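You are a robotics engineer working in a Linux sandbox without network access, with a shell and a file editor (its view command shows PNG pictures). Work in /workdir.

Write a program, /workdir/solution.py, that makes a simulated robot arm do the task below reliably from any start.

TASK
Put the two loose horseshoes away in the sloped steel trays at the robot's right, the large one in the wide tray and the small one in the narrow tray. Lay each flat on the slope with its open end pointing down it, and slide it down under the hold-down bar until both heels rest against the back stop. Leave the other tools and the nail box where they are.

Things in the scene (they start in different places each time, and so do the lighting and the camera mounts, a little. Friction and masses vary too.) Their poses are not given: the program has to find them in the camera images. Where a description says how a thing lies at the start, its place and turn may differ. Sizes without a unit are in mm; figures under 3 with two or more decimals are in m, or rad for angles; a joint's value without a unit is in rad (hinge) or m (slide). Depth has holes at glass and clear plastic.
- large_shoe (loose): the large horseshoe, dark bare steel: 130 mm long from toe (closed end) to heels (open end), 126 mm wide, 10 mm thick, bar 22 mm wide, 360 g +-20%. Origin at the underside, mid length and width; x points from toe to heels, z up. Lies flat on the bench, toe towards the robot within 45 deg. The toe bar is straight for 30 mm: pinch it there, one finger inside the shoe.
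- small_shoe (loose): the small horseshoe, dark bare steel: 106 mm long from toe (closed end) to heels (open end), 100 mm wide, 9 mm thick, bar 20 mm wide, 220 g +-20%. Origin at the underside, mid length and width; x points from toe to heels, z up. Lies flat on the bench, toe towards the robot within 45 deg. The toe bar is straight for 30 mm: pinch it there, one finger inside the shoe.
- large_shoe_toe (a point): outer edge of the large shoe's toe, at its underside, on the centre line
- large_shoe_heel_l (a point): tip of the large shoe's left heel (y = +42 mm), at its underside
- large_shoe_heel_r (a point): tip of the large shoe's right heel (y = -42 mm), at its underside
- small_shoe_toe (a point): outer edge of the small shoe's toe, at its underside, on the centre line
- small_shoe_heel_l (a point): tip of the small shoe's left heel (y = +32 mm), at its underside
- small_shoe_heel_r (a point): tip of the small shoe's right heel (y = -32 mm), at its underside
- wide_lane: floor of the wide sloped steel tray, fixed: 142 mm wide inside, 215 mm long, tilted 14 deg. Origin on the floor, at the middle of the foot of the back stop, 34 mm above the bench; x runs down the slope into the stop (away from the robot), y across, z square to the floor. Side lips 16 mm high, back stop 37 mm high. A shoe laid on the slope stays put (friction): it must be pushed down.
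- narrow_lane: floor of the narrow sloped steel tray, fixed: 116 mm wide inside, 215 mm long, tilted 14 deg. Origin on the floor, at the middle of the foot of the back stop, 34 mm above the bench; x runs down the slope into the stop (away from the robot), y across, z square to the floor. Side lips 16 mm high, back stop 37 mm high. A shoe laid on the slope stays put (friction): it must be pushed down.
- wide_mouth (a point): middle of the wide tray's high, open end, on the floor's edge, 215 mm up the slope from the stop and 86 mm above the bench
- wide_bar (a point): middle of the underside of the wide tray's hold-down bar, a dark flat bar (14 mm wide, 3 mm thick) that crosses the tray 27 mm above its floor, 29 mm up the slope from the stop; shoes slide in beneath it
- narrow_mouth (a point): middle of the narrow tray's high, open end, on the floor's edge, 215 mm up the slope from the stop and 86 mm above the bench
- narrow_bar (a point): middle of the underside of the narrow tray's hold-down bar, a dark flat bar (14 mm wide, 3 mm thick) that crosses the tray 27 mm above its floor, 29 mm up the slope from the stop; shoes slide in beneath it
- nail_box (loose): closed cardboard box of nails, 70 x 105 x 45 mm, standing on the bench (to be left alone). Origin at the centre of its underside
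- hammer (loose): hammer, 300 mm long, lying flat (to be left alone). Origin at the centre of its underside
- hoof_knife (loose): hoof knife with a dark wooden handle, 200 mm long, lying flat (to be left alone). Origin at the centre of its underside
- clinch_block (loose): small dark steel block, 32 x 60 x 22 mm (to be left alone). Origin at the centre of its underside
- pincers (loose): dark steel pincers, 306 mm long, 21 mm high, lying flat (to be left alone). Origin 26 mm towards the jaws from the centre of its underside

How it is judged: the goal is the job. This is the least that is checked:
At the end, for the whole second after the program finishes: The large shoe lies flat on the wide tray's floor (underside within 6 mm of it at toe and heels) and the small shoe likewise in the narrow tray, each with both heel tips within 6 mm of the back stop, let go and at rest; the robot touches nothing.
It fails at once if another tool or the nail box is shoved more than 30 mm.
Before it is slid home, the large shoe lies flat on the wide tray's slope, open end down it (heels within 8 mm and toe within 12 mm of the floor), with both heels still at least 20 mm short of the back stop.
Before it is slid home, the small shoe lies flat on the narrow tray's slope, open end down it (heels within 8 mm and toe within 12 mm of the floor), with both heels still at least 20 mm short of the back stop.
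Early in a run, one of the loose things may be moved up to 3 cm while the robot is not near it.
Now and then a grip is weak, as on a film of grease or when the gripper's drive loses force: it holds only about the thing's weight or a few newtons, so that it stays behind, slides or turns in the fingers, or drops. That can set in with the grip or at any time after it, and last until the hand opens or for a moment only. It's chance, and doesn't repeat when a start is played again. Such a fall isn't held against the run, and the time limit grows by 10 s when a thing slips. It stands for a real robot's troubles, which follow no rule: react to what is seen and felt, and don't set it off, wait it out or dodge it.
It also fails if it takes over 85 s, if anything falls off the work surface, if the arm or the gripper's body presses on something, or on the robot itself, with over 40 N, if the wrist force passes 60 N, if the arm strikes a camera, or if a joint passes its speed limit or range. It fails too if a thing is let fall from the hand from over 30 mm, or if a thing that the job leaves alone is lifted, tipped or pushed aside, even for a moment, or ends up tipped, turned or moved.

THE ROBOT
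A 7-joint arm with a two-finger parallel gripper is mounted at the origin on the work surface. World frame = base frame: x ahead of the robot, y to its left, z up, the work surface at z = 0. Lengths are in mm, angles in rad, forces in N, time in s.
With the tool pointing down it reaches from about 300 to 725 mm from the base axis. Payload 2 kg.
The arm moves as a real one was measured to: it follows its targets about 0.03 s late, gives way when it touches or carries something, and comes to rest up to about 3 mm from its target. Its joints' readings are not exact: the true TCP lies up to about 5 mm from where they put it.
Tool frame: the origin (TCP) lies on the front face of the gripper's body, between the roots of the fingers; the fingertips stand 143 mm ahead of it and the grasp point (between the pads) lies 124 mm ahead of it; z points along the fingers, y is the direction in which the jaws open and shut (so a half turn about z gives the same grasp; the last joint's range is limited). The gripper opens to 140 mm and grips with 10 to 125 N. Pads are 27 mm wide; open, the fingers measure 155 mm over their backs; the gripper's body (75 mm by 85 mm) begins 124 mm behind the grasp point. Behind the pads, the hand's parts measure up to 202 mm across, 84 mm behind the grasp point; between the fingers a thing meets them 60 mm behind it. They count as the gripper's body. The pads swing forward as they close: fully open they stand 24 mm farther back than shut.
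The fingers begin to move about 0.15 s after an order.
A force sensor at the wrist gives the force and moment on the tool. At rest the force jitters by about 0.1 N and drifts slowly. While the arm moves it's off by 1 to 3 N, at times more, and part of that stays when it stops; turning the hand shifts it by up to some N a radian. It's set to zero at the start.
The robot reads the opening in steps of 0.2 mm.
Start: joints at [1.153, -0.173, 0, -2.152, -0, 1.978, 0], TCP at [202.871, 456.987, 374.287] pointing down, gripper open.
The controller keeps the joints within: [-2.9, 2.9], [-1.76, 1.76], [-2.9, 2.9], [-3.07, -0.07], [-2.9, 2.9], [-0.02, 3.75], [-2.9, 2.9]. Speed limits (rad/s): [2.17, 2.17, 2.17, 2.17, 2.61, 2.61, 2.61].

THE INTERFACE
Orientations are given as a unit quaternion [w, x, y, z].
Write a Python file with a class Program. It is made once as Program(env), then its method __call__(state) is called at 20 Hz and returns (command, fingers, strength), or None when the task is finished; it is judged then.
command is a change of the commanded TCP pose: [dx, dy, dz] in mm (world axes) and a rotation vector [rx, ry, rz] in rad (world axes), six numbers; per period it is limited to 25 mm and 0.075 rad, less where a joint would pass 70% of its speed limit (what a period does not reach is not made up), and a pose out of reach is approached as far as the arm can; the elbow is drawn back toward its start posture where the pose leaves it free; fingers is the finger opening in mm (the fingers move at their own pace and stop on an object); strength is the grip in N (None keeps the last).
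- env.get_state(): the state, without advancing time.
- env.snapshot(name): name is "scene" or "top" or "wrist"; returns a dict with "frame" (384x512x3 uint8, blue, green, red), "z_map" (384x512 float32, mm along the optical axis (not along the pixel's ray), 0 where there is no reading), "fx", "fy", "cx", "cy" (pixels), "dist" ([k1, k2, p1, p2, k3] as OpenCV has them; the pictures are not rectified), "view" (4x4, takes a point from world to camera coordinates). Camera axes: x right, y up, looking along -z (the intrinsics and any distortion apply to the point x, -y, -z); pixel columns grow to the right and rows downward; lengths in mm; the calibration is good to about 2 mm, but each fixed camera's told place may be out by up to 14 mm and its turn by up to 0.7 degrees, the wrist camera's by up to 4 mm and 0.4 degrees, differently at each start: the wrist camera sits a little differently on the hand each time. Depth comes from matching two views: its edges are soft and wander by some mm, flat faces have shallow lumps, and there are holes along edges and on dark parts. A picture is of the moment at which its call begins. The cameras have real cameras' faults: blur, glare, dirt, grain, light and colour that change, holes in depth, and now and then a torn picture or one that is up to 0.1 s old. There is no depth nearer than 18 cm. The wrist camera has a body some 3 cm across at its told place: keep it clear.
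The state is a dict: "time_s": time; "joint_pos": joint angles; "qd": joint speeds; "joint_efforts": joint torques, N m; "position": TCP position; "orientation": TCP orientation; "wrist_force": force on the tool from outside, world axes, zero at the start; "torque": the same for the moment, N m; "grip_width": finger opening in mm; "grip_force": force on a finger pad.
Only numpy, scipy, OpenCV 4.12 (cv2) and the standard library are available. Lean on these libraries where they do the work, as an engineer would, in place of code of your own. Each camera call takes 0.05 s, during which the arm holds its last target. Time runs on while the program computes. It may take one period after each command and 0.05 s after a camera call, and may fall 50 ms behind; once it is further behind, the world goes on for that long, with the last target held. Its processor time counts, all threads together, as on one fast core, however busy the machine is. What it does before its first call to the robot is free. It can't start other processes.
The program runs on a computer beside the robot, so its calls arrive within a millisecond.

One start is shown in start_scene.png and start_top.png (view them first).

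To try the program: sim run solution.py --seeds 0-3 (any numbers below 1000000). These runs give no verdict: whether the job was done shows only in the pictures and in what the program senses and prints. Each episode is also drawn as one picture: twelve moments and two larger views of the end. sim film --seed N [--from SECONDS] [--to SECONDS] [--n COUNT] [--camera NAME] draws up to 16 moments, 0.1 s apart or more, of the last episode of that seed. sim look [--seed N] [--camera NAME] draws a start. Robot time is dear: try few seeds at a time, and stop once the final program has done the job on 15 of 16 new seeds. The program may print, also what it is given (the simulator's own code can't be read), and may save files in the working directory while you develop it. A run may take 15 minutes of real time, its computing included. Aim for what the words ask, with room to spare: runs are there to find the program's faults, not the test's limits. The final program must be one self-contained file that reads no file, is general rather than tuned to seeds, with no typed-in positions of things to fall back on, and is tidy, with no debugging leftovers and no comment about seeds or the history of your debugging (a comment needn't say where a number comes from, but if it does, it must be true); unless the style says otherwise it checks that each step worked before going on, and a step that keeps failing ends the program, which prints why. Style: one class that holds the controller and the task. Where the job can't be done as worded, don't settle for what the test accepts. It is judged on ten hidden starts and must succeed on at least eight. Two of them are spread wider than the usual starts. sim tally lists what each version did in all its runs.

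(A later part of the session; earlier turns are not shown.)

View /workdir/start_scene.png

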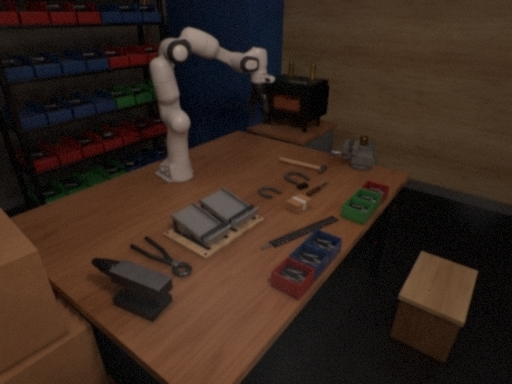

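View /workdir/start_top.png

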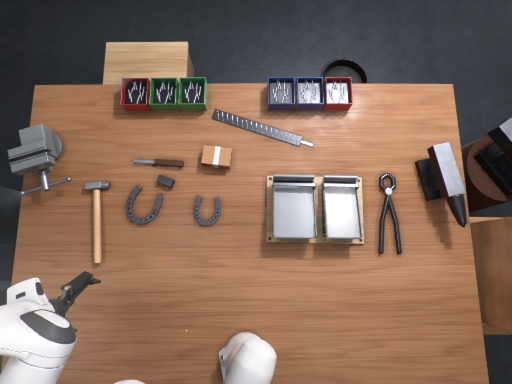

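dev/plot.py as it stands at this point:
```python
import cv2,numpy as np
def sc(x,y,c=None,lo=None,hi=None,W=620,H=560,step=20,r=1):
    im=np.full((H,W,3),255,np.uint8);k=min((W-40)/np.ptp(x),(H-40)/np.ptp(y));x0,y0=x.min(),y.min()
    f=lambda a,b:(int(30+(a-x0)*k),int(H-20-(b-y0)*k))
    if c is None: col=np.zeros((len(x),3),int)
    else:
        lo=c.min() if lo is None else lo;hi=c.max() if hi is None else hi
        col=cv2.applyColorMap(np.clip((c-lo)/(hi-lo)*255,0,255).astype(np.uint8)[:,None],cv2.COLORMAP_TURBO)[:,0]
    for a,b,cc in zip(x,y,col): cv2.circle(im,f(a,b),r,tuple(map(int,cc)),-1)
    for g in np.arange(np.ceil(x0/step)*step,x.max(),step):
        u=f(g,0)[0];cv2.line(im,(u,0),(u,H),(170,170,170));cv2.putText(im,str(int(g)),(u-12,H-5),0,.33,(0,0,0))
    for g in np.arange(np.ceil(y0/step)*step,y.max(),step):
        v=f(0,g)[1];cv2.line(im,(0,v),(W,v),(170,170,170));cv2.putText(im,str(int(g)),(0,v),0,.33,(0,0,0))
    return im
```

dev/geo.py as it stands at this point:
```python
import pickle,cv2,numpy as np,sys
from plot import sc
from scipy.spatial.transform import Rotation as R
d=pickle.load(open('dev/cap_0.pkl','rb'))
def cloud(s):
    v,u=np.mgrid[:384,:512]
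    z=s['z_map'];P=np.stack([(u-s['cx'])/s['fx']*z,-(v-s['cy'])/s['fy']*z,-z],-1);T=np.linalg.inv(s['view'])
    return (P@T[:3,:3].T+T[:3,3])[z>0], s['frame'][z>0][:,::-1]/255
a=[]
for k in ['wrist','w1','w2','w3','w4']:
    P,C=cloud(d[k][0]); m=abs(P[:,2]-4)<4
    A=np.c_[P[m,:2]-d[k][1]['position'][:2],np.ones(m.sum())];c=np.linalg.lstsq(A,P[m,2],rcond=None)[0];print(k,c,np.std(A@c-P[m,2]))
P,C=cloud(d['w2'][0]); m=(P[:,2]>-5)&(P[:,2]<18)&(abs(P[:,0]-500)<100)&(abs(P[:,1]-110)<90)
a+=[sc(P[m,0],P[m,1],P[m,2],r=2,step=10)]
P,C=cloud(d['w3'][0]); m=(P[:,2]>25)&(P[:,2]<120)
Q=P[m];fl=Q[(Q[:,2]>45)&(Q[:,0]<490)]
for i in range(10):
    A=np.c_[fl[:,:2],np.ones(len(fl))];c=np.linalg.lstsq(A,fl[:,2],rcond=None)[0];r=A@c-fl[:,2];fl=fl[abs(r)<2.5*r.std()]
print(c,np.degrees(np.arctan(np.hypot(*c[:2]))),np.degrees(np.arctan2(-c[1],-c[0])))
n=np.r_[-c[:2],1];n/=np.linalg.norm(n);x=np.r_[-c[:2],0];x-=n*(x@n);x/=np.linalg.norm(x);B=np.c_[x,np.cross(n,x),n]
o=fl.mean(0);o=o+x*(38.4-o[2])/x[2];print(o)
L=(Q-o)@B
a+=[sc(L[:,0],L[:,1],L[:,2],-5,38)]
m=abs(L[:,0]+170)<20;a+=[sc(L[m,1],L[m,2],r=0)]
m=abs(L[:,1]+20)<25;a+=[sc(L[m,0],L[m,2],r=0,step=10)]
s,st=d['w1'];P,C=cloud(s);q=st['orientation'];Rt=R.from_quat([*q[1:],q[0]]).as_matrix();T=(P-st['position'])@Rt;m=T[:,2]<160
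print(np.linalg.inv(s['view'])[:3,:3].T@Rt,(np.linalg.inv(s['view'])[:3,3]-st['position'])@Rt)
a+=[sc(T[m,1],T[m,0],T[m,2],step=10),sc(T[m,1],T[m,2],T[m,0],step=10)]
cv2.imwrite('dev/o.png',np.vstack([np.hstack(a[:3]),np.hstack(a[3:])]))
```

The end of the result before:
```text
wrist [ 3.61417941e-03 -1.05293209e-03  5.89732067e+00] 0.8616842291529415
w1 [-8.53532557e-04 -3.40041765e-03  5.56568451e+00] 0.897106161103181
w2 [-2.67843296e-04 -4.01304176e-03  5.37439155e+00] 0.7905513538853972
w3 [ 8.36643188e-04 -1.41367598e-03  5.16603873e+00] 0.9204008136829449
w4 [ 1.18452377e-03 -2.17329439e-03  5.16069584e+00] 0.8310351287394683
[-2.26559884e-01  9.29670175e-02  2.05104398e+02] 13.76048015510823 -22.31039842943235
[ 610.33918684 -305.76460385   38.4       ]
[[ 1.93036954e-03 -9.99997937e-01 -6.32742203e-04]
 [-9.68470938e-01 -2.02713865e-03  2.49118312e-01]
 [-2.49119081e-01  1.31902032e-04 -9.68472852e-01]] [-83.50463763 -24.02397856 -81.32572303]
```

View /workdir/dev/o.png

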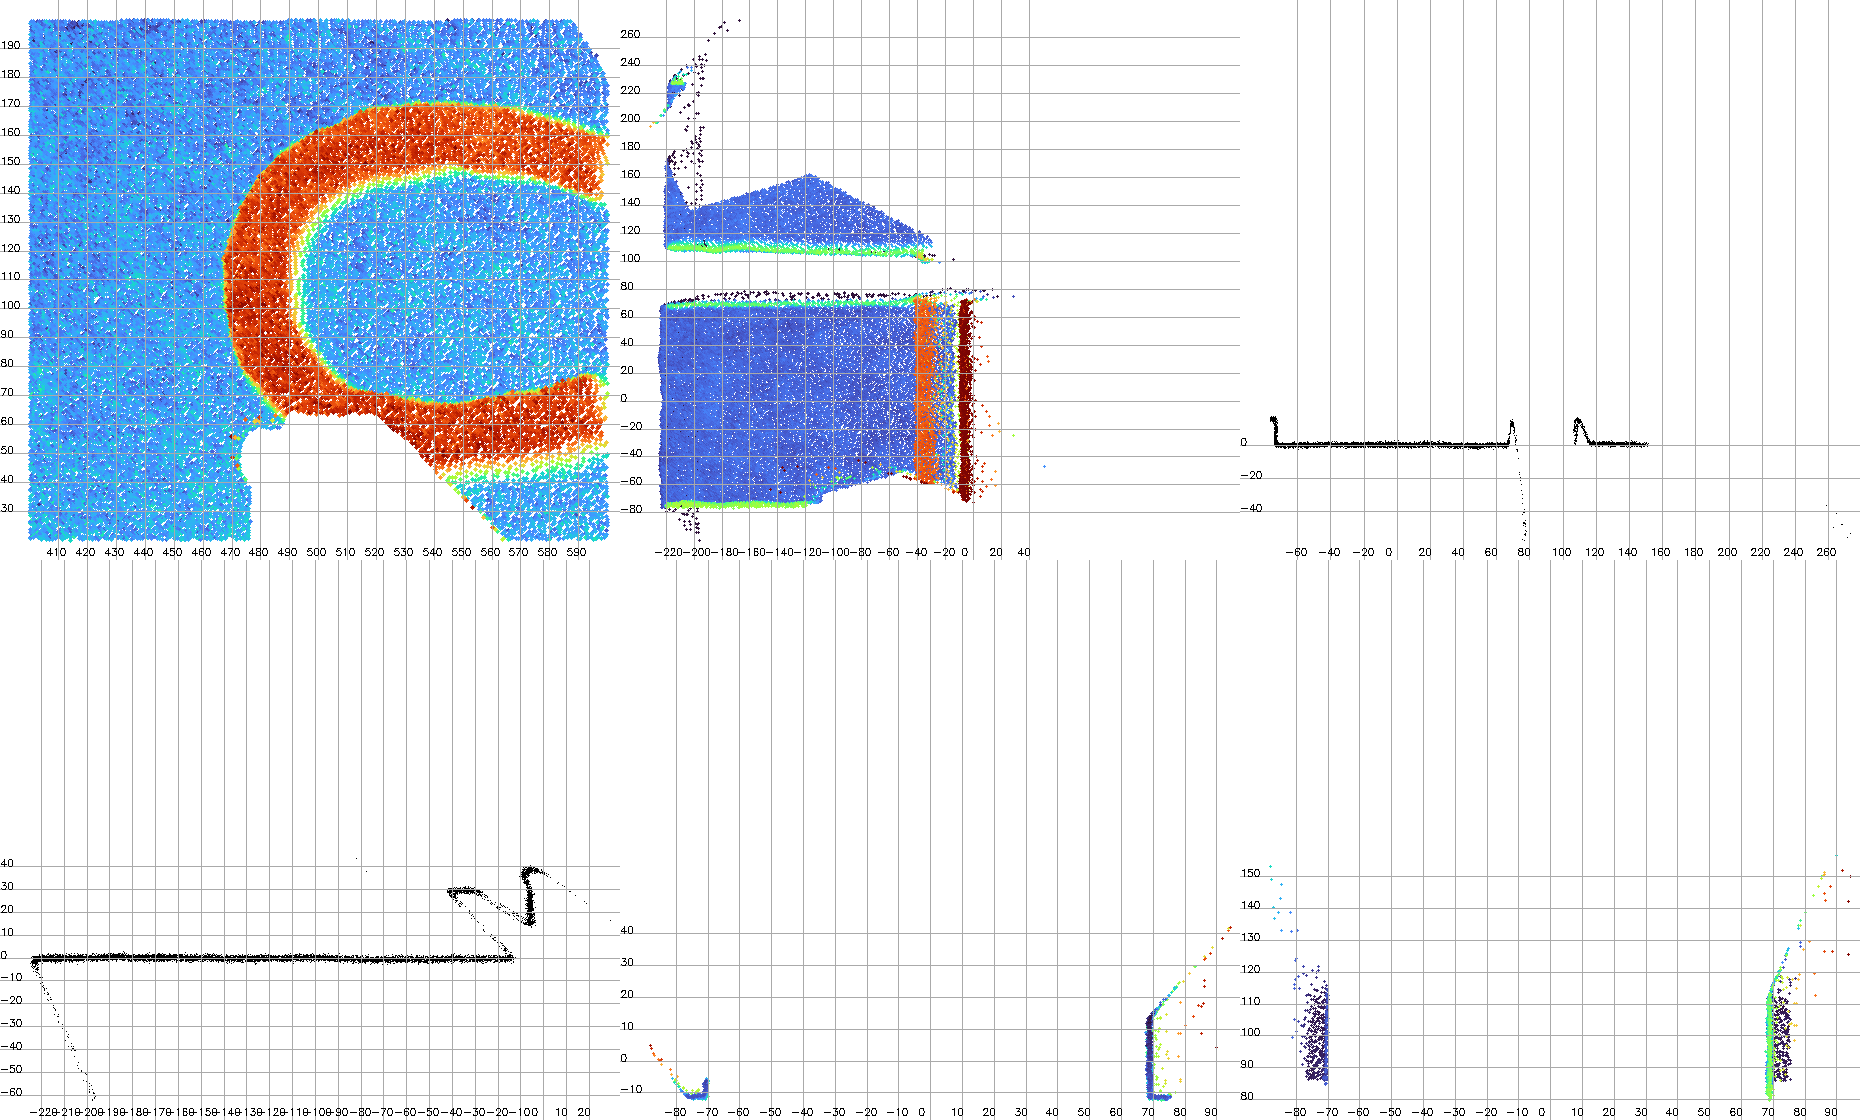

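```bash
cd /workdir; cat > dev/geo2.py <<'E'
import pickle,cv2,numpy as np,sys
from plot import sc
from scipy.optimize import least_squares
from scipy.spatial import cKDTree
from scipy.interpolate import PchipInterpolator
d=pickle.load(open('dev/cap_0.pkl','rb'))
def cloud(s):
    v,u=np.mgrid[:384,:512]
    z=s['z_map'];P=np.stack([(u-s['cx'])/s['fx']*z,-(v-s['cy'])/s['fy']*z,-z],-1);T=np.linalg.inv(s['view'])
    return (P@T[:3,:3].T+T[:3,3])[z>0]
def line(L,W,b,hy,a,e):
    t=np.linspace(0,np.pi/2,80);x0=-L/2+b/2;w=W/2-b/2
    arc=np.c_[x0+a*(1-np.cos(t)),e+(w-e)*np.sin(t)]
    u=np.linspace(0,1,80);leg=np.c_[x0+a+(L/2-x0-a)*u,w+(hy-w)*u**2]
    h=np.r_[np.c_[np.full(20,x0),np.linspace(0,e,20)],arc,leg]
    return np.r_[h[::-1]*[1,-1],h]
out=[]
for k,c,dim,yaw in [('w1',(533,108),(130,126,22,42),0),('w2',(533,108),(130,126,22,42),0),('w1',(505,370),(106,100,20,32),-.5),('w2',(505,370),(106,100,20,32),-.5)]:
    P=cloud(d[k]);  
E
sed -i '$d' dev/geo2.py; cat >> dev/geo2.py <<'E'
    P=cloud(d[k][0]);m=(np.hypot(*(P[:,:2]-c).T)<85)&(P[:,2]<20);P=P[m];z0=np.percentile(P[:,2],30);Q=P[P[:,2]>z0+7]
    def loc(p,Q):
        cs,sn=np.cos(p[2]),np.sin(p[2]);return (Q[:,:2]-p[:2])@np.array([[cs,-sn],[sn,cs]])
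    f=lambda p:cKDTree(line(*dim,p[3],p[4])).query(loc(p,Q))[0]**2/10
    r=least_squares(f,[*Q[:,:2].mean(0),yaw,55,15],diff_step=1e-3,x_scale=[1,1,.02,1,1]);print(r.x)
    l=line(*dim,*r.x[3:]);A=np.r_[np.c_[loc(r.x,P),P[:,2]-z0],np.c_[l,np.full(len(l),-5)]]
    out.append(sc(*A.T,step=10,r=2))
cv2.imwrite('dev/o.png',np.vstack([np.hstack(out[:2]),np.hstack(out[2:])]))
E
python3 dev/geo2.py
```

View /workdir/dev/o.png

```text
[ 5.30073226e+02  1.07634401e+02 -3.11213406e-03  4.70415027e+01
 -3.94677629e+01]
[ 5.31988793e+02  1.08595775e+02 -6.12098891e-03  6.65370057e+01
  8.91612184e+00]
[ 4.93602251e+02  3.81233482e+02 -3.91096550e-01  4.63314491e+01
 -4.80849871e+01]
[ 5.01079976e+02  3.76588389e+02 -1.90248108e-01  3.04854518e+01
 -2.44881057e+02]
```

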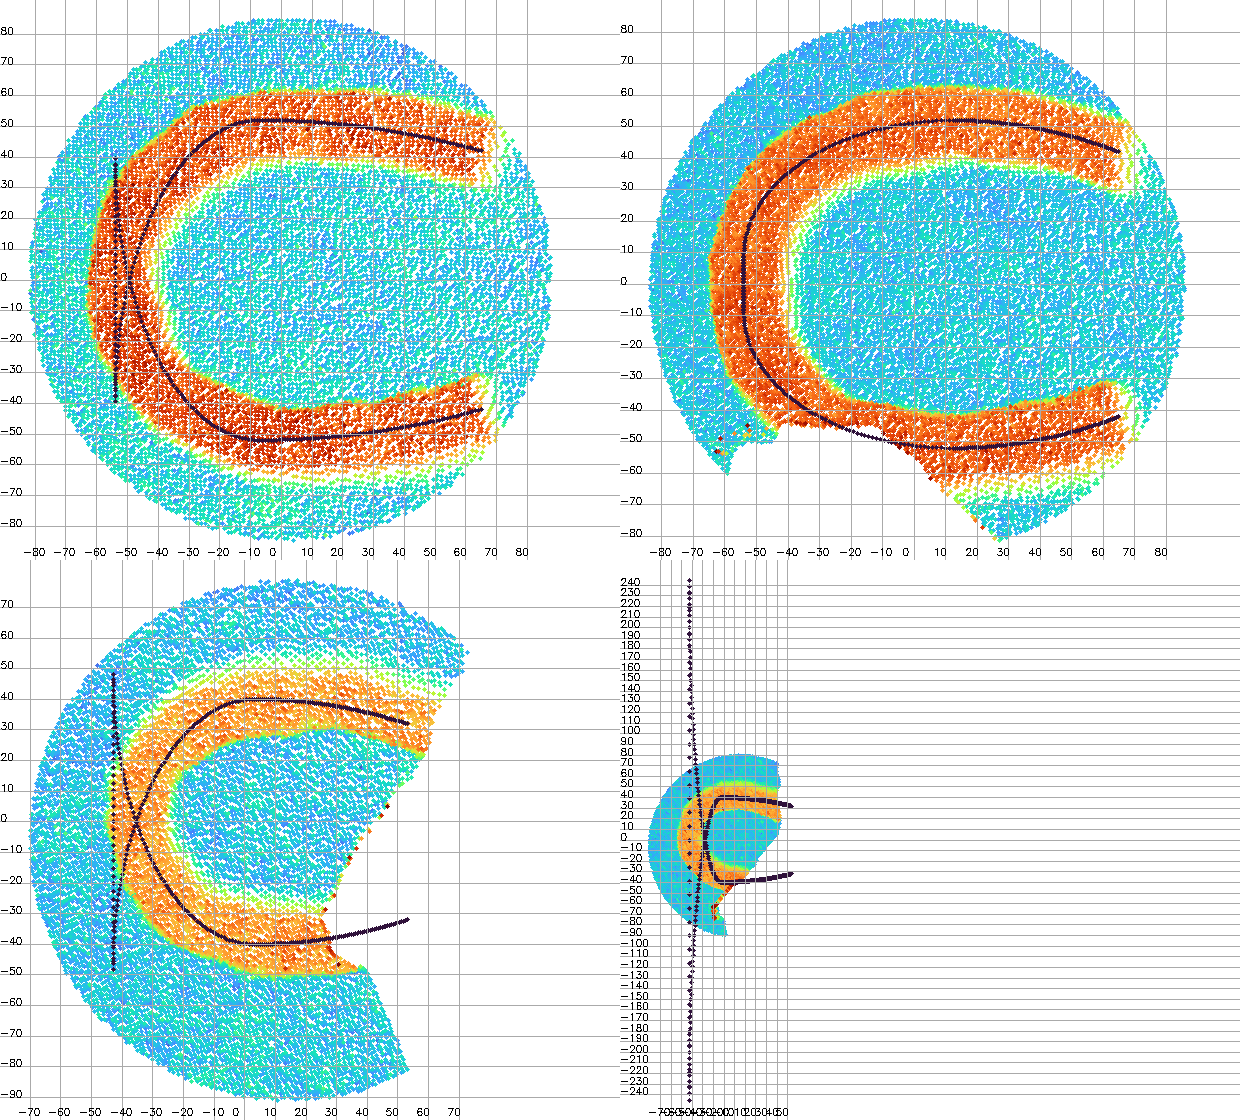

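```bash
cd /workdir; cat > solution.py <<'E'
"""Put two horseshoes away in their sloped trays.

The top camera gives rough places and the wrist camera's depth gives exact
poses. Each shoe is pinched at the toe, laid on the slope, let go, and pushed
home with the outer finger. Every step is checked by sight or by feel.

Lengths are in mm. Poses are 4x4 matrices. The hand's pose is the tool frame
moved to the fingertips. A "work frame" is a shoe's or a tray's own frame.
"""
from types import SimpleNamespace

import cv2
import numpy as np
from scipy import ndimage
from scipy.optimize import least_squares
from scipy.spatial import cKDTree
from scipy.spatial.transform import Rotation

SHOES = (
    dict(name="large", length=130, width=126, thick=10, bar=22, heel_y=42, lane_width=142),
    dict(name="small", length=106, width=100, thick=9, bar=20, heel_y=32, lane_width=116),
)
LANE_LENGTH = 215
LANE_TILT = np.radians(14)
LANE_FOOT_Z = 34
LIP_HEIGHT = 16
STOP_HEIGHT = 37
BAR_X, BAR_TOP = -29, 30

PERIOD = 0.05
FINGER_LENGTH = 143
PAD_WIDTH = 27
FULL_OPEN = 140
SPEED, TURN_SPEED = 380.0, 1.3    # mm/s, rad/s
CREEP = 22.0                      # mm/s, when contact is expected
GRIP_FORCE = 80
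TOUCH_FORCE = 4.0
SEAT_FORCE = 12.0
BUMP_FORCE = 28.0
WRIST_LIMIT = 2.7                 # rad, the last joint's range less a margin

TIP_GAP = 1.5                     # fingertips above the surface when gripping
LAY_GAP = 62                      # heels short of the stop when laid down
CARRY_HEIGHT = 55                 # shoe above the bench
CARRY_GAP = 15                    # shoe above any part of a tray
VIEW_RANGE = 420                  # wrist camera above what it looks at
SEATED_GAP = 3.5                  # most heel gap that counts as home, as seen
ATTEMPTS = 5

CELL = 3.0                        # grid of the coarse outline search
FIELD = 110                       # half size of a shoe's distance field


def make_pose(rotation=np.eye(3), origin=(0, 0, 0)):
    pose = np.eye(4)
    pose[:3, :3], pose[:3, 3] = rotation, origin
    return pose


def shift(x=0.0, y=0.0, z=0.0):
    return make_pose(origin=(x, y, z))


def turn(yaw):
    return make_pose(Rotation.from_euler("z", yaw).as_matrix())


def apply(pose, points):
    return np.asarray(points) @ pose[:3, :3].T + pose[:3, 3]


def local(pose, points):
    return (np.asarray(points) - pose[:3, 3]) @ pose[:3, :3]


def heading(pose):
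    return np.arctan2(pose[1, 0], pose[0, 0])


def tilt(pose):
    return np.arccos(np.clip(pose[2, 2], -1, 1))


def level(pose):
    """The pose with its heading and origin, but z straight up."""
    return shift(*pose[:3, 3]) @ turn(heading(pose))


def rotvec_between(start, end):
    return Rotation.from_matrix(end[:3, :3] @ start[:3, :3].T).as_rotvec()


def plane_pose(centre, normal, near, x_hint):
    """A frame in a plane, with origin closest to `near` and x closest to `x_hint`."""
    x = x_hint - normal * (x_hint @ normal)
    x = x / np.linalg.norm(x)
    return make_pose(np.c_[x, np.cross(normal, x), normal], near - normal * ((near - centre) @ normal))


def fit_plane(points):
    """Centre and upward normal of a plane, with outliers trimmed."""
    kept = points
    for _ in range(4):
        centre = kept.mean(0)
        normal = np.linalg.eigh(np.cov(kept.T))[1][:, 0]
        off = np.abs((points - centre) @ normal)
        kept = points[off <= 3.5 * np.median(off)]
    return centre, normal * np.sign(normal[2])


def find_planes(points, tolerance, count):
    """Yield the main planes among the points, largest first (RANSAC)."""
    rng = np.random.default_rng(0)
    points = rng.permutation(points[::max(1, len(points) // 5000)])
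    for _ in range(count):
        if len(points) < 80:
            return
        near = cKDTree(points).query(points[:80], k=60)[1]
        patches = points[near]
        centres = patches.mean(1)
        spread = patches - centres[:, None]
        normals = np.linalg.eigh(spread.transpose(0, 2, 1) @ spread)[1][:, :, 0]
        inside = np.abs(points @ normals.T - (centres * normals).sum(1)) < tolerance
        inside = inside[:, inside.sum(0).argmax()]
        for _ in range(3):
            if inside.sum() < 40:
                return
            centre, normal = fit_plane(points[inside])
            inside = np.abs((points - centre) @ normal) < tolerance
        yield centre, normal
        points = points[np.abs((points - centre) @ normal) > 1.5 * tolerance]


class Program:
    """Controller and task. The steps are generators that yield one command a period."""

    def __init__(self, env):
        cv2.setNumThreads(1)
        self.shoes = [self.model_shoe(**size) for size in SHOES]
        self.env = env
        self.state = None
        self.goal = None                  # the hand pose being commanded
        self.opening = FULL_OPEN
        self.held_width = None            # the opening as gripped, while a shoe is held
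        self.camera_fix = np.zeros(3)     # error of the wrist camera's told place, tool axes
        self.camera_place = None          # the wrist camera in the hand's frame
        self.steps = self.run()

    def __call__(self, state):
        self.state = state
        try:
            return next(self.steps, None)
        except RuntimeError as error:
            self.say(f"giving up: {error}")
            return None

    def say(self, text):
        print(f"{self.state['time_s']:5.1f} s  {text}")

    # ------------------------------------------------------------------ task

    def run(self):
        self.goal = self.hand()
        self.home = self.goal
        self.calibrate_wrist_camera()
        overview = self.shoot("top", 5)
        self.spot_trays(overview)
        self.spot_shoes(overview, self.shoes)
        for shoe in sorted(self.shoes, key=lambda s: -s.lane[1, 3]):
            yield from self.survey_tray(shoe)
        # The nearest shoe goes first, so that neither is carried over the other on the bench.
        trays = np.mean([shoe.lane[:3, 3] for shoe in self.shoes], axis=0)
        self.shoes.sort(key=lambda s: np.linalg.norm(s.pose[:3, 3] - trays))
        while pending := [shoe for shoe in self.shoes if not shoe.seated]:
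            yield from self.put_away(pending[0])
        self.say("both shoes are home")

    def put_away(self, shoe):
        """Take the shoe from wherever it lies to the back stop."""
        for _ in range(ATTEMPTS):
            try:
                yield from self.locate(shoe)
                if not shoe.seated:
                    if self.lies_in_lane(shoe):
                        yield from self.straddle_toe(shoe)
                    else:
                        yield from self.pick(shoe)
                        yield from self.lay(shoe)
                    yield from self.push_home(shoe)
                    yield from self.locate(shoe)
                if shoe.seated:
                    self.say(f"{shoe.name} shoe is home, heel gap {self.heel_gaps(shoe).max():.1f} mm")
                    return
                raise RuntimeError("it is not against the stop")
            except RuntimeError as error:
                self.say(f"{shoe.name} shoe: {error}")
                yield from self.recover(shoe)
        raise RuntimeError(f"the {shoe.name} shoe is not home after {ATTEMPTS} attempts")

    def survey_tray(self, shoe):
        """Measure the shoe's tray with the wrist camera."""
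        for attempt in range(3):
            aim = shoe.lane @ shift(-LANE_LENGTH / 2)
            yield from self.view(aim, VIEW_RANGE + 20 + 50 * attempt)
            lane = self.fit_lane(self.shoot("wrist"), shoe)
            if lane is not None:
                shoe.lane = lane
                return
        raise RuntimeError(f"cannot make out the {shoe.name} shoe's tray")

    def locate(self, shoe):
        """Measure the shoe's pose, searching more widely if it is not where it was last known."""
        for attempt in range(4):
            if attempt == 2:
                yield from self.travel(self.home)
                self.spot_shoes(self.shoot("top", 5), [shoe])
            wider = attempt % 2
            yield from self.view(shoe.pose, VIEW_RANGE + 110 * wider, self.choose_side(shoe))
            shot = self.shoot("wrist")
            pose = self.fit_shoe(shot, shoe, shoe.pose, 110 + 90 * wider)
            if pose is None:
                continue
            moved = np.linalg.norm(pose[:2, 3] - shoe.pose[:2, 3])
            shoe.pose = pose
            if moved > 45:
                yield from self.view(pose, VIEW_RANGE, self.choose_side(shoe))
                shot = self.shoot("wrist")
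                pose = self.fit_shoe(shot, shoe, pose, 40)
                if pose is None:
                    continue
                shoe.pose = pose
            if self.lies_in_lane(shoe):
                lane = self.fit_lane(shot, shoe)
                shoe.lane = shoe.lane if lane is None else lane
            shoe.seated = self.lies_in_lane(shoe) and self.heel_gaps(shoe).max() < SEATED_GAP
            return
        raise RuntimeError("cannot find it")

    def straddle_toe(self, shoe):
        """Lower the fingers on either side of the toe bar, to just above the surface."""
        if tilt(shoe.pose) > np.radians(50):
            raise RuntimeError("it stands too steeply to be gripped")
        side = self.choose_side(shoe)
        self.opening = shoe.bar + 22
        yield from self.travel(self.toe_grip(shoe, shoe.pose @ shift(z=55), side))
        yield from self.wait_for_fingers()
        pose = self.fit_shoe(self.shoot("wrist", 1), shoe, shoe.pose, 45)
        if pose is not None and np.linalg.norm(pose[:3, 3] - shoe.pose[:3, 3]) > 6:
            shoe.pose = pose
            yield from self.move([self.toe_grip(shoe, pose @ shift(z=55), side)])
        yield from self.move([self.toe_grip(shoe, shoe.pose @ shift(z=14), side)])
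        if (yield from self.creep(self.goal[:3, 2], 20, TOUCH_FORCE)):
            if local(shoe.pose, self.hand()[:3, 3])[2] > shoe.thick - 2:
                raise RuntimeError("a finger came down on something")
            yield from self.back_off(TIP_GAP)

    def pick(self, shoe):
        yield from self.straddle_toe(shoe)
        self.opening = 0
        yield from self.wait_for_fingers()
        width, force = self.state["grip_width"], self.state["grip_force"]
        if abs(width - shoe.bar) > 5 or force < GRIP_FORCE / 3:
            raise RuntimeError(f"bad grip ({width:.1f} mm, {force:.0f} N)")
        self.held_width = width
        shoe.in_hand = np.linalg.inv(self.goal) @ shoe.pose
        shoe.picked_from = shoe.pose

    def lay(self, shoe):
        """Carry the shoe over its tray, see how it sits in the hand, and lay it on the slope."""
        target = shoe.lane @ shift(-LAY_GAP - shoe.length / 2)
        yield from self.carry(shoe, target @ shift(z=LIP_HEIGHT + CARRY_GAP), self.grip_changed)
        if self.grip_changed():
            raise RuntimeError("it slipped on the way")
        if not self.see_in_hand(shoe):
            raise RuntimeError("it is not to be seen in the hand")
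        yield from self.set_down(shoe, target)
        pose = self.fit_shoe(self.shoot("wrist"), shoe, target, 30)
        if pose is None:
            raise RuntimeError("it is not to be seen on the slope")
        shoe.pose = pose
        if not self.lies_in_lane(shoe):
            raise RuntimeError("it does not lie flat in the tray")
        self.say(f"{shoe.name} shoe lies on the slope, {self.heel_gaps(shoe).min():.0f} mm short of the stop")

    def set_down(self, shoe, target):
        """Lower the held shoe until it touches at the target, and let go."""
        shoe.pose = target
        to_hand = np.linalg.inv(shoe.in_hand)
        yield from self.move([target @ shift(z=LIP_HEIGHT + 8) @ to_hand])
        yield from self.move([target @ shift(z=8) @ to_hand])
        yield from self.creep(-target[:3, 2], 20, TOUCH_FORCE)
        yield from self.back_off(0)
        self.held_width = None
        self.opening = shoe.bar + 16
        yield from self.wait_for_fingers()

    def push_home(self, shoe):
        """With the fingers astride the toe bar, push the shoe until the stop is felt."""
        down_slope, up = shoe.lane[:3, 0], shoe.lane[:3, 2]
        side = -np.sign(self.goal[:3, 1] @ down_slope)
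        x, y, z = local(shoe.lane, self.hand()[:3, 3])
        square = self.grip_pose(shoe.lane, side)
        yield from self.move([make_pose(square[:3, :3], apply(shoe.lane, (x, y, z + 1)))])
        seated_x = -shoe.length + self.opening / 2
        felt = yield from self.creep(down_slope, seated_x - x + 14, SEAT_FORCE,
                                     brisk=seated_x - x - 10, skim=up)
        short = seated_x - local(shoe.lane, self.hand()[:3, 3])[0]
        shoe.pose = shoe.lane @ shift(-shoe.length / 2 - max(short, 0))
        yield from self.back_off(6, -down_slope)
        if not felt or short > 10:
            raise RuntimeError(f"the push ended {short:.0f} mm short of the stop")
        yield from self.withdraw()

    def recover(self, shoe):
        """After a failed step: put down what is still held, and get the hand clear."""
        if self.held_width is not None:
            shoe.pose = self.hand() @ shoe.in_hand
            yield from self.wait(6)
            if self.state["grip_width"] > shoe.thick / 2:
                self.see_in_hand(shoe)
                yield from self.put_back(shoe)
            self.held_width = None
            for other in self.shoes:
                if np.linalg.norm(other.pose[:2, 3] - shoe.pose[:2, 3]) < other.length:
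                    other.seated = False
        self.opening = shoe.bar + 22
        yield from self.wait_for_fingers()
        yield from self.withdraw()

    def put_back(self, shoe):
        """Return a loosely held shoe to where it was picked up, unless it falls first."""
        def fell():
            return self.state["grip_width"] < shoe.thick / 2

        yield from self.carry(shoe, shoe.picked_from @ shift(z=LIP_HEIGHT + 8), fell)
        if fell():
            shoe.pose = self.hand() @ shoe.in_hand
        else:
            yield from self.set_down(shoe, shoe.picked_from)

    def grip_changed(self):
        return (abs(self.state["grip_width"] - self.held_width) > 2
                or self.state["grip_force"] < GRIP_FORCE / 4)

    def see_in_hand(self, shoe):
        hand = self.hand()
        pose = self.fit_shoe(self.shoot("wrist", 2), shoe, hand @ shoe.in_hand, 40)
        if pose is None or np.linalg.norm(apply(pose, shoe.pinch) - hand[:3, 3]) > 22:
            return False
        shoe.in_hand = np.linalg.inv(hand) @ pose
        return True

    # -------------------------------------------------------------- geometry

    @staticmethod
    def heel_gaps(shoe):
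        return -local(shoe.lane, apply(shoe.pose, shoe.heels))[:, 0]

    @staticmethod
    def lies_in_lane(shoe):
        """Whether the shoe lies flat between its tray's lips, open end down the slope."""
        pose = np.linalg.inv(shoe.lane) @ shoe.pose
        x, y, z = apply(pose, shoe.centre_line).T
        return (np.abs(z).max() < 4.5 and abs(heading(pose)) < np.radians(12)
                and np.abs(y).max() < shoe.lane_width / 2 and x.max() < 8 and x.min() > -LANE_LENGTH)

    @staticmethod
    def grip_pose(frame, side):
        """The hand pointing down a work frame's z with the jaws along x; `side` picks the half turn."""
        return frame @ make_pose([[0, -side, 0], [-side, 0, 0], [0, 0, -1]])

    def toe_grip(self, shoe, pose, side):
        return self.grip_pose(pose @ shift(*shoe.pinch), side)

    @staticmethod
    def wrist_angle(hand):
        """Roughly the last joint's angle at this hand pose."""
        angle = np.arctan2(hand[1, 3], hand[0, 3]) - heading(hand)
        return (angle + np.pi) % (2 * np.pi) - np.pi

    def choose_side(self, shoe):
        """Side 1 shows the camera more of a held shoe; take it if the last joint allows."""
        strain = {side: max(abs(self.wrist_angle(self.toe_grip(shoe, pose, side)))
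                            for pose in (shoe.pose, shoe.lane @ shift(-LANE_LENGTH / 2)))
                  for side in (1, -1)}
        return 1 if strain[1] < max(WRIST_LIMIT, strain[-1]) else -1

    def headroom(self, points, floor, gap):
        """How far the points must rise to be `floor` above the bench and `gap` above the trays."""
        need = floor - points[:, 2]
        for shoe in self.shoes:
            x, y, z = local(shoe.lane, points).T
            over = (np.abs(y) < shoe.lane_width / 2 + 25) & (x > -LANE_LENGTH - 25) & (x < 30)
            top = np.where(x > BAR_X - 20, STOP_HEIGHT, LIP_HEIGHT)
            need = np.where(over, np.maximum(need, top + gap - z), need)
        return need.max()

    def interpolate(self, start, end, count):
        """Hand poses on a straight line, turning the way that keeps the last joint in range."""
        ends = []
        for pose in (start, end):
            yaw = np.arctan2(pose[1, 3], pose[0, 3]) - self.wrist_angle(pose)
            upright = make_pose(Rotation.from_euler("xz", [np.pi, yaw]).as_matrix())
            ends.append(np.r_[pose[:3, 3], yaw, rotvec_between(upright, pose)])
        rows = np.linspace(*ends, count)
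        upright = Rotation.from_euler("xz", np.c_[np.full(count, np.pi), rows[:, 3]])
        rotations = (Rotation.from_rotvec(rows[:, 4:]) * upright).as_matrix()
        return [make_pose(rotation, row[:3]) for rotation, row in zip(rotations, rows)]

    def route(self, end, body, floor, gap):
        """Waypoints to `end` that keep `body` (points in the hand's frame) clear but low."""
        poses = self.interpolate(self.goal, end, 25)
        places = np.array([pose[:3, 3] for pose in poses])
        least = places[:, 2] + [self.headroom(apply(pose, body), floor, gap) for pose in poses]
        least[[0, -1]] = np.maximum(least[[0, -1]], places[[0, -1], 2])
        apart = np.linalg.norm(places[:, None, :2] - places[None, :, :2], axis=2)
        heights = (least - 0.6 * apart).max(1)
        return [shift(z=z - pose[2, 3]) @ pose for z, pose in zip(heights, poses)] + [end]

    # ---------------------------------------------------------------- motion

    def hand(self):
        w, x, y, z = self.state["orientation"]
        tool = make_pose(Rotation.from_quat([x, y, z, w]).as_matrix(), self.state["position"])
        return tool @ shift(z=FINGER_LENGTH)

    def force(self):
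        return np.array(self.state["wrist_force"])

    def command(self, goal, trim=np.zeros(6)):
        """The command that takes the hand's target to `goal`, plus a trim against tracking error."""
        to_tool = shift(z=-FINGER_LENGTH)
        change = np.r_[(goal @ to_tool - self.goal @ to_tool)[:3, 3], rotvec_between(self.goal, goal)]
        self.goal = goal
        return change + trim, self.opening, GRIP_FORCE

    def tracking_error(self):
        """What the TCP lacks of its goal: a shift and a rotation vector."""
        hand = self.hand()
        tool = self.goal @ shift(z=-FINGER_LENGTH)
        return np.r_[tool[:3, 3] - self.state["position"], rotvec_between(hand, self.goal)]

    def wait(self, periods):
        for _ in range(periods):
            yield self.command(self.goal)

    def wait_for_fingers(self):
        widths = []
        while len(widths) < 50:
            widths.append(self.state["grip_width"])
            stalled = len(widths) > 7 and np.ptp(widths[-4:]) < 0.3
            if stalled or abs(widths[-1] - self.opening) < 1.5:
                return
            yield from self.wait(1)

    def move(self, waypoints, stop=None, tolerance=0.7):
        """Follow the waypoints smoothly and settle; end early if `stop()` becomes true."""
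        poses = [self.goal] + list(waypoints)
        places = np.array([pose[:3, 3] for pose in poses])
        quats = Rotation.from_matrix([pose[:3, :3] for pose in poses]).as_quat()
        quats[1:] *= np.cumprod(np.sign((quats[1:] * quats[:-1]).sum(1)))[:, None]
        turns = 2 * np.linalg.norm(np.diff(quats, axis=0), axis=1)
        lengths = np.linalg.norm(np.diff(places, axis=0), axis=1)
        times = np.r_[0, np.cumsum(np.hypot(lengths / SPEED, turns / TURN_SPEED) + 1e-6)]
        ramp = int(np.clip(np.sqrt(times[-1]) * 10, 3, 7))
        ticks = np.arange(1 - ramp, times[-1] / PERIOD + ramp) * PERIOD
        rows = np.array([np.convolve(np.interp(ticks, times, column), np.ones(ramp) / ramp, "valid")
                         for column in np.c_[places, quats].T]).T
        at_rest = self.force()
        for row in rows[1:]:
            if stop and stop():
                return
            if np.linalg.norm(self.force() - at_rest) > BUMP_FORCE:
                yield self.command(self.hand())
                raise RuntimeError("the hand bumped into something")
            yield self.command(make_pose(Rotation.from_quat(row[3:]).as_matrix(), row[:3]))
        yield from self.settle(tolerance)

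    def settle(self, tolerance):
        """Trim the arm's resting error away."""
        yield from self.wait(2)
        at_rest = self.force()
        for _ in range(14):
            error = self.tracking_error()
            off = np.linalg.norm(self.goal[:3, 3] - self.hand()[:3, 3])
            calm = np.abs(self.state["qd"]).max() < 0.02
            if (off < tolerance and calm) or np.linalg.norm(self.force() - at_rest) > SEAT_FORCE:
                return
            yield self.command(self.goal, 0.35 * error * (off >= tolerance))

    def creep(self, direction, distance, limit, brisk=0.0, skim=None):
        """Advance until the force against the hand passes `limit`; return whether it did.

        The first `brisk` mm go faster. With `skim`, a surface's normal, the
        fingertips rise off that surface if they drag on it.
        """
        at_rest, gone = self.force(), 0.0
        while gone < distance:
            load = self.force() - at_rest
            if -load @ direction > limit:
                return True
            step = PERIOD * CREEP * (2.5 if gone < brisk else 1)
            rise = 0.3 * skim if skim is not None and load @ skim > TOUCH_FORCE else 0
            error = self.goal[:3, 3] - self.hand()[:3, 3]
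            trim = np.r_[0.2 * (error - direction * (error @ direction)), 0, 0, 0]
            yield self.command(shift(*(step * direction + rise)) @ self.goal, trim)
            gone += step
        return False

    def back_off(self, distance, direction=None):
        """Take the load off after a contact and stand `distance` away from it."""
        direction = -self.goal[:3, 2] if direction is None else direction
        pressed = (self.hand()[:3, 3] - self.goal[:3, 3]) @ direction
        yield self.command(shift(*(direction * (pressed + distance))) @ self.goal)
        yield from self.settle(0.7)

    def withdraw(self):
        """Draw the fingers straight back, clear of shoe and tray."""
        yield from self.move([self.goal @ shift(z=-45)], tolerance=6)

    def travel(self, end, tolerance=0.7):
        """Take the empty hand to a pose, over the trays and the tools."""
        reach = FULL_OPEN / 2
        fingers = np.array([(x, y, 0) for x in (-PAD_WIDTH, PAD_WIDTH) for y in (-reach, 0, reach)])
        direct = self.interpolate(self.goal, end, 25)
        clear = max(self.headroom(apply(pose, fingers), 40, 10) for pose in direct) <= 0
        yield from self.move(direct if clear else self.route(end, fingers, 70, 25), tolerance=tolerance)

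    def carry(self, shoe, target, stop):
        """Take the held shoe to a pose, keeping it low so that a fall does little harm."""
        body = apply(shoe.in_hand, shoe.outline)
        end = target @ np.linalg.inv(shoe.in_hand)
        yield from self.move(self.route(end, body, CARRY_HEIGHT, CARRY_GAP), stop, tolerance=2)

    def view(self, subject, distance, side=1):
        """Bring the wrist camera above a pose, with the fingers out of the way."""
        x, y, z = self.camera_place
        beside = 0.08 * distance
        end = self.grip_pose(level(subject), side) @ shift(-x - beside, -y, -z - distance)
        self.opening = FULL_OPEN
        yield from self.travel(end, tolerance=6)
        yield from self.wait_for_fingers()
        yield from self.wait(1)

    # ------------------------------------------------------------ perception

    def capture(self, name, count):
        """The median of several pictures, undistorted, with the camera's told pose (OpenCV axes)."""
        takes = [self.env.snapshot(name) for _ in range(count)]
        self.state = self.env.get_state()
        take = takes[-1]
        matrix = np.array([[take["fx"], 0, take["cx"]], [0, take["fy"], take["cy"]], [0, 0, 1]])
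        depth = np.sort([t["z_map"] for t in takes], axis=0)
        middle = np.minimum((count + (depth == 0).sum(0)) // 2, count - 1)
        depth = np.take_along_axis(depth, middle[None], 0)[0]
        red = np.sort([t["frame"][..., 2] for t in takes], axis=0)[count // 2].astype(np.float32)
        if np.any(take["dist"]):
            maps = cv2.initUndistortRectifyMap(matrix, np.array(take["dist"]), None, matrix,
                                               depth.shape[::-1], cv2.CV_32FC1)
            depth, red = cv2.remap(depth, *maps, cv2.INTER_NEAREST), cv2.remap(red, *maps, cv2.INTER_LINEAR)
        pose = np.linalg.inv(take["view"]) @ np.diag([1.0, -1, -1, 1])
        v, u = np.nonzero(depth)
        rays = np.c_[(u - take["cx"]) / take["fx"], (v - take["cy"]) / take["fy"], np.ones(len(u))]
        return SimpleNamespace(depth=depth, red=red, matrix=matrix, pose=pose,
                               points=apply(pose, rays * depth[v, u, None]))

    def shoot(self, name, count=3):
        """A capture whose pose is corrected by the fingers' known place and by the level bench."""
        shot = self.capture(name, count)
        fix, pivot = np.eye(4), shot.pose[:3, 3]
        if name == "wrist":
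            hand = self.hand()
            fix, pivot = shift(*(hand[:3, :3] @ self.camera_fix)), hand[:3, 3]
        sample = apply(fix, shot.points[::20])
        sample = sample[np.abs(sample[:, 2]) < 30]
        for centre, normal in find_planes(sample, 2 if name == "wrist" else 6, 1):
            if normal[2] > np.cos(0.03) and len(sample) > 600:
                righting = make_pose(Rotation.from_rotvec(np.cross(normal, (0, 0, 1))).as_matrix())
                righting = shift(*pivot) @ righting @ shift(*-pivot)
                fix = shift(z=-apply(righting, centre)[2]) @ righting @ fix
        shot.pose, shot.points = fix @ shot.pose, apply(fix, shot.points)
        return shot

    def calibrate_wrist_camera(self):
        """Find the error of the camera's told place from where it sees the open fingers' pads."""
        shot = self.capture("wrist", 3)
        hand = self.hand()
        self.camera_place = local(hand, shot.pose[:3, 3])
        x, y, z = local(hand, shot.points).T
        half = self.state["grip_width"] / 2
        pads = (z > -55) & (z < -34) & (np.abs(np.abs(y) - half) < 16) & (np.abs(x) < PAD_WIDTH)
        x, y = x[pads], y[pads]
        far = y * self.camera_place[1] < 0          # the far pad shows its inner face
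        if far.sum() > 100:
            outward = -np.sign(self.camera_place[1])
            self.camera_fix[1] = outward * half - np.median(y[far])
            across = np.abs(y + self.camera_fix[1]) - half
            flank = (across > 2) & (across < 6)
            if flank.sum() > 30:
                self.camera_fix[0] = -PAD_WIDTH / 2 - np.median(x[flank])

    @staticmethod
    def sample(shot, image, frame, half, cell):
        """Resample an image on a square grid in a frame's xy plane; also the grid's own depth."""
        size = 2 * int(half / cell) + 1
        corner = -cell * (size // 2)
        relative = np.linalg.inv(shot.pose) @ frame @ shift(corner, corner)
        homography = shot.matrix @ (relative[:3, [0, 1, 3]] * [cell, cell, 1])
        values = cv2.warpPerspective(image, homography, (size, size),
                                     flags=cv2.WARP_INVERSE_MAP | cv2.INTER_NEAREST)
        rows, columns = np.mgrid[:size, :size]
        return values, homography[2, 0] * columns + homography[2, 1] * rows + homography[2, 2]

    def silhouette(self, shot, frame, half, cell):
        """A map of a plane: 1 where a surface is in it, -1 where one is seen beyond it, else 0."""
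        seen, expected = self.sample(shot, shot.depth, frame, half, cell)
        beyond = seen - expected
        return np.select([(seen == 0) | (beyond < -4), beyond < 4], [0, 1], -1).astype(np.float32)

    @staticmethod
    def model_shoe(**size):
        """A shoe's record: outline, signed distance field and templates at every 6 degrees."""
        shoe = SimpleNamespace(**size, pose=None, lane=None, in_hand=None, picked_from=None, seated=False)
        toe, heel, flank = (shoe.bar - shoe.length) / 2, shoe.length / 2, (shoe.width - shoe.bar) / 2
        t = np.linspace(0, 1, 80)
        half = np.r_[np.c_[toe + 0 * t, 9 * t],
                     np.c_[toe + heel * (1 - np.cos(t * np.pi / 2)), 9 + (flank - 9) * np.sin(t * np.pi / 2)],
                     np.c_[toe + heel - toe * t, flank + (shoe.heel_y - flank) * t ** 2]]
        line = np.r_[half[::-1] * (1, -1), half]
        y, x = np.mgrid[-FIELD:FIELD + 1, -FIELD:FIELD + 1]
        across = cKDTree(line).query(np.stack([x, y], -1))[0] - shoe.bar / 2
        shoe.field = np.maximum(across, x - heel).astype(np.float32)
        shoe.centre_line = np.c_[line, np.zeros(len(line))]
        shoe.outline = np.c_[x[abs(shoe.field) < 0.5], y[abs(shoe.field) < 0.5]][::8] @ np.eye(2, 3)
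        shoe.pinch = np.array([toe, 0, 0])
        shoe.heels = np.array([(heel, shoe.heel_y, 0), (heel, -shoe.heel_y, 0)])
        inside, around = shoe.field < 0, (shoe.field > 2) & (shoe.field < 14)
        pattern = (inside / inside.sum() - around / around.sum()).astype(np.float32) * CELL ** 2 / 2
        pattern = cv2.GaussianBlur(pattern, (0, 0), CELL / 2)
        radius = int((np.hypot(heel, shoe.heel_y) + 20) / CELL)
        shoe.templates = []
        for degrees in range(0, 360, 6):
            warp = cv2.getRotationMatrix2D((FIELD, FIELD), -degrees, 1 / CELL)
            warp[:, 2] += radius - FIELD
            shoe.templates.append((np.radians(degrees), cv2.warpAffine(pattern, warp, (2 * radius + 1,) * 2)))
        return shoe

    @staticmethod
    def match_outline(image, shoe, method, allowed=None):
        """The best score of the shoe's templates on a square map, and the pose in the map's frame."""
        best = -np.inf, None
        for angle, template in shoe.templates:
            scores = cv2.matchTemplate(image, template, method)
            margin = len(template) // 2
            mask = None if allowed is None else allowed[margin:-margin, margin:-margin].astype(np.uint8)
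            _, score, _, place = cv2.minMaxLoc(scores, mask)
            if score > best[0]:
                best = score, shift(*(np.array(place) - len(scores) // 2) * CELL) @ turn(angle)
        return best

    def spot_shoes(self, shot, wanted):
        """Rough shoe poses from the top camera: dark U shapes within the arm's reach."""
        frame, half = shift(450, 0, 10), 560
        dark = -np.log(self.sample(shot, shot.red, frame, half, CELL)[0] + 30)
        y, x = (np.mgrid[:len(dark), :len(dark)] - len(dark) // 2) * CELL
        x = x + frame[0, 3]
        allowed = (np.hypot(x, y) > 250) & (np.hypot(x, y) < 800) & (x > 150)
        placed = [shoe for shoe in self.shoes if shoe not in wanted]
        wanted = list(wanted)
        while wanted:
            for shoe in placed:
                allowed &= np.hypot(x - shoe.pose[0, 3], y - shoe.pose[1, 3]) > 60
            found = [self.match_outline(dark, shoe, cv2.TM_CCOEFF_NORMED, allowed) for shoe in wanted]
            best = int(np.argmax([score for score, _ in found]))
            score, pose = found[best]
            shoe = wanted.pop(best)
            if score < 0.3:
                raise RuntimeError(f"the top camera shows no {shoe.name} shoe")
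            shoe.pose = shift(z=-frame[2, 3]) @ frame @ pose
            placed.append(shoe)

    @staticmethod
    def slope_frame(points, tolerance, near):
        """The trays' sloped plane, x down it and the origin at the stop's height; None if unseen."""
        for centre, normal in find_planes(points, tolerance, 6):
            if abs(np.arccos(normal[2]) - LANE_TILT) < np.radians(3):
                frame = plane_pose(centre, normal, centre if near is None else near, np.array([0, 0, -1.0]))
                return frame @ shift((LANE_FOOT_Z - frame[2, 3]) / frame[2, 0])
        return None

    def spot_trays(self, shot):
        """Rough tray poses from the top camera: two sloped floors, told apart by their widths."""
        x, y, z = shot.points.T
        raised = (z > 45) & (z < 100) & (np.hypot(x, y) < 780) & (x > 200)
        frame = self.slope_frame(shot.points[raised], 5, None)
        if frame is None:
            raise RuntimeError("the top camera shows no sloped trays")
        middle = frame @ shift(-LANE_LENGTH / 2)
        seen, expected = self.sample(shot, shot.depth, middle, 330, CELL)
        centre, span = len(seen) // 2, int(55 / CELL)
        filled = ((seen > 0) & (np.abs(seen - expected) < 22))[:, centre - span:centre + span].mean(1) > 0.6
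        runs = [run for run, in ndimage.find_objects(ndimage.label(ndimage.median_filter(filled, 3))[0])]
        runs.sort(key=lambda run: run.start - run.stop)
        for index, shoe in enumerate(sorted(self.shoes, key=lambda s: -s.lane_width)):
            if index >= len(runs) or abs((runs[index].stop - runs[index].start) * CELL - shoe.lane_width) > 30:
                raise RuntimeError(f"the top camera shows no tray for the {shoe.name} shoe")
            shoe.lane = frame @ shift(y=((runs[index].start + runs[index].stop - 1) / 2 - centre) * CELL)

    def fit_lane(self, shot, shoe):
        """The tray's pose from its floor, lips and bar in a wrist picture; None if they are not seen."""
        half = shoe.lane_width / 2
        x, y, z = local(shoe.lane, shot.points).T
        points = shot.points[(np.abs(y) < half + 45) & (x > -LANE_LENGTH - 40) & (x < 40) & (z > -18) & (z < 55)]
        lane = self.slope_frame(points, 1.5, shoe.lane[:3, 3])
        if lane is None:
            return None
        x, y, z = local(lane, points).T
        lips = (z > LIP_HEIGHT - 4) & (z < LIP_HEIGHT + 4) & (x < BAR_X - 25)
        offsets = np.arange(-45, 46)
        left, right = ((np.abs(y[lips, None] - offsets - side * (half + 1.5)) < 3).sum(0) for side in (1, -1))
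        if np.minimum(left, right).max() < 30:
            return None
        lane = lane @ shift(y=offsets[np.argmax(left * right)])
        for window in (7, 4):
            x, y, _ = local(lane, points[lips]).T
            on = np.abs(np.abs(y) - half - 1.5) < window
            terms = np.c_[np.ones(on.sum()), x[on], np.sign(y[on])]
            offset, skew, _ = np.linalg.lstsq(terms, y[on], rcond=None)[0]
            lane = lane @ shift(y=offset) @ turn(skew)
        for window in (18, 10):
            x, y, z = local(lane, points).T
            bar = (np.abs(z - BAR_TOP) < 2.5) & (np.abs(x - BAR_X) < window) & (np.abs(y) < half - 8)
            if bar.sum() < 60:
                return None
            lane = lane @ shift(np.median(x[bar]) - BAR_X)
        return lane

    def fit_shoe(self, shot, shoe, guess, reach):
        """The pose of the shoe, at any tilt, within `reach` of the guess; None if it is not seen."""
        near = guess[:3, 3]
        span = reach + shoe.length * 0.6
        points = shot.points[np.linalg.norm(shot.points - near, axis=1) < span + 40]
        points = points[(points[:, 2] > 5) & (local(self.hand(), points)[:, 2] > -25)]
        best = 0.0, None
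        for centre, normal in find_planes(points, 1.5, 7):
            if normal[2] < 0.3:
                continue
            frame = plane_pose(centre, normal, near, np.array([1.0, 0, 0]))
            image = self.silhouette(shot, frame, reach + FIELD, CELL)
            score, pose = self.match_outline(image, shoe, cv2.TM_CCORR)
            if score > max(0.2, 0.6 * best[0]):
                best = max(best, self.refine_shoe(shot, shoe, frame @ pose, points), key=lambda b: b[0])
            if best[0] > 0.75:
                break
        return None if best[1] is None else best[1] @ shift(z=-shoe.thick)

    def refine_shoe(self, shot, shoe, top, points):
        """Fit the plane and outline of a shoe's top face; return a score and the face's pose."""
        def distance(xy):
            return ndimage.map_coordinates(shoe.field, (xy[:, ::-1] + FIELD).T, order=1, mode="nearest")

        def misfit(change):
            return np.tanh(-distance(local(shift(*change[:2]) @ turn(change[2]), grid)[:, :2]) / 2) - labels

        for _ in range(2):
            seen = local(top, points)
            face = np.abs(seen[:, 2]) < 4
            face[face] = distance(seen[face, :2]) < -4
            if face.sum() < 100:
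                return 0.0, None
            top = plane_pose(*fit_plane(points[face]), top[:3, 3], top[:3, 0])
            labels = self.silhouette(shot, top, 90, 2.0)
            grid = np.stack(np.mgrid[-90:91:2, -90:91:2][::-1], -1).reshape(-1, 2) @ np.eye(2, 3)
            close = distance(grid[:, :2]) < 12
            grid, labels = grid[close], labels.ravel()[close]
            coverage = np.mean(labels != 0)
            grid, labels = grid[labels != 0], labels[labels != 0]
            change = least_squares(misfit, np.zeros(3), x_scale=(1, 1, 0.02), ftol=1e-4, max_nfev=15).x
            top = top @ shift(*change[:2]) @ turn(change[2])
        depth = distance(local(shift(*change[:2]) @ turn(change[2]), grid)[:, :2])
        inside, around = labels[depth < -2.5], labels[depth > 3]
        if coverage < 0.35 or min(len(inside), len(around)) < 100:
            return 0.0, None
        solid, clear = np.mean(inside > 0), np.mean(around < 0)
        return (coverage * solid * clear, top) if solid > 0.9 and clear > 0.7 else (0.0, None)
E
cat > dev/off.py <<'E'
import sys,pickle,time,numpy as np
sys.path.insert(0,'/workdir');np.set_printoptions(precision=2,suppress=True)
from solution import *
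d=pickle.load(open('dev/cap_0.pkl','rb'))
class E:
    def snapshot(s,n): return d[s.k][0]
    def get_state(s): return d[s.k][1]
e=E();p=Program(e);e.k='wrist';p.calibrate_wrist_camera();print(p.camera_fix,p.camera_place)
def T(f,*a):
    t=time.process_time();r=f(*a);print('  ',f.__name__,round(time.process_time()-t,3));return r
pr=lambda P:print(None if P is None else (P[:3,3],np.degrees(heading(P)),np.degrees(tilt(P))))
e.k='top';s=T(p.shoot,'top',5);T(p.spot_trays,s);T(p.spot_shoes,s,p.shoes)
for sh in p.shoes: pr(sh.lane);pr(sh.pose)
for e.k in ['w1','w2']:
    s=T(p.shoot,'wrist')
    for sh in p.shoes: pr(T(p.fit_shoe,s,sh,sh.pose,110))
for e.k in ['w3','w4']:
    s=T(p.shoot,'wrist')
    for sh in p.shoes: pr(T(p.fit_lane,s,sh))
E
OMP_NUM_THREADS=1 python3 dev/off.py
```

```text
[-1.81  1.83  0.  ] [ -83.98  -24.75 -224.36]
   shoot 0.242
   spot_trays 0.032
   spot_shoes 1.071
(array([ 618.01, -314.89,   34.  ]), np.float64(-24.207851239445272), np.float64(13.232639565623229))
(array([543., 105.,   0.]), np.float64(-5.999999999999998), np.float64(8.537736462515939e-07))
(array([ 687.51, -160.3 ,   34.  ]), np.float64(-24.207851239445272), np.float64(13.232639565623229))
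(array([516., 375.,   0.]), np.float64(-23.999999999999996), np.float64(0.0))
   shoot 0.297
   fit_shoe 0.151
(array([530.51, 106.79,  -0.07]), np.float64(-0.586418431122472), np.float64(0.2457035558627081))
   fit_shoe 0.114
(array([500.72, 375.9 ,  -0.03]), np.float64(-25.14044576167289), np.float64(0.16400603968840416))
   shoot 0.116
   fit_shoe 0.139
(array([530.75, 107.41,   0.04]), np.float64(-0.17916707026923023), np.float64(0.16274700526955216))
   fit_shoe 0.243
(array([501.11, 375.78,   0.02]), np.float64(-25.155709045393863), np.float64(0.05736759794434797))
   shoot 0.129
   fit_lane 0.056
(array([ 601.58, -306.27,   34.11]), np.float64(-22.016563173389567), np.float64(13.962472235979542))
   fit_lane 0.052
None
   shoot 0.112
   fit_lane 0.063
(array([ 601.08, -305.81,   34.31]), np.float64(-21.950280290047733), np.float64(14.012908692038087))
   fit_lane 0.036
None
```

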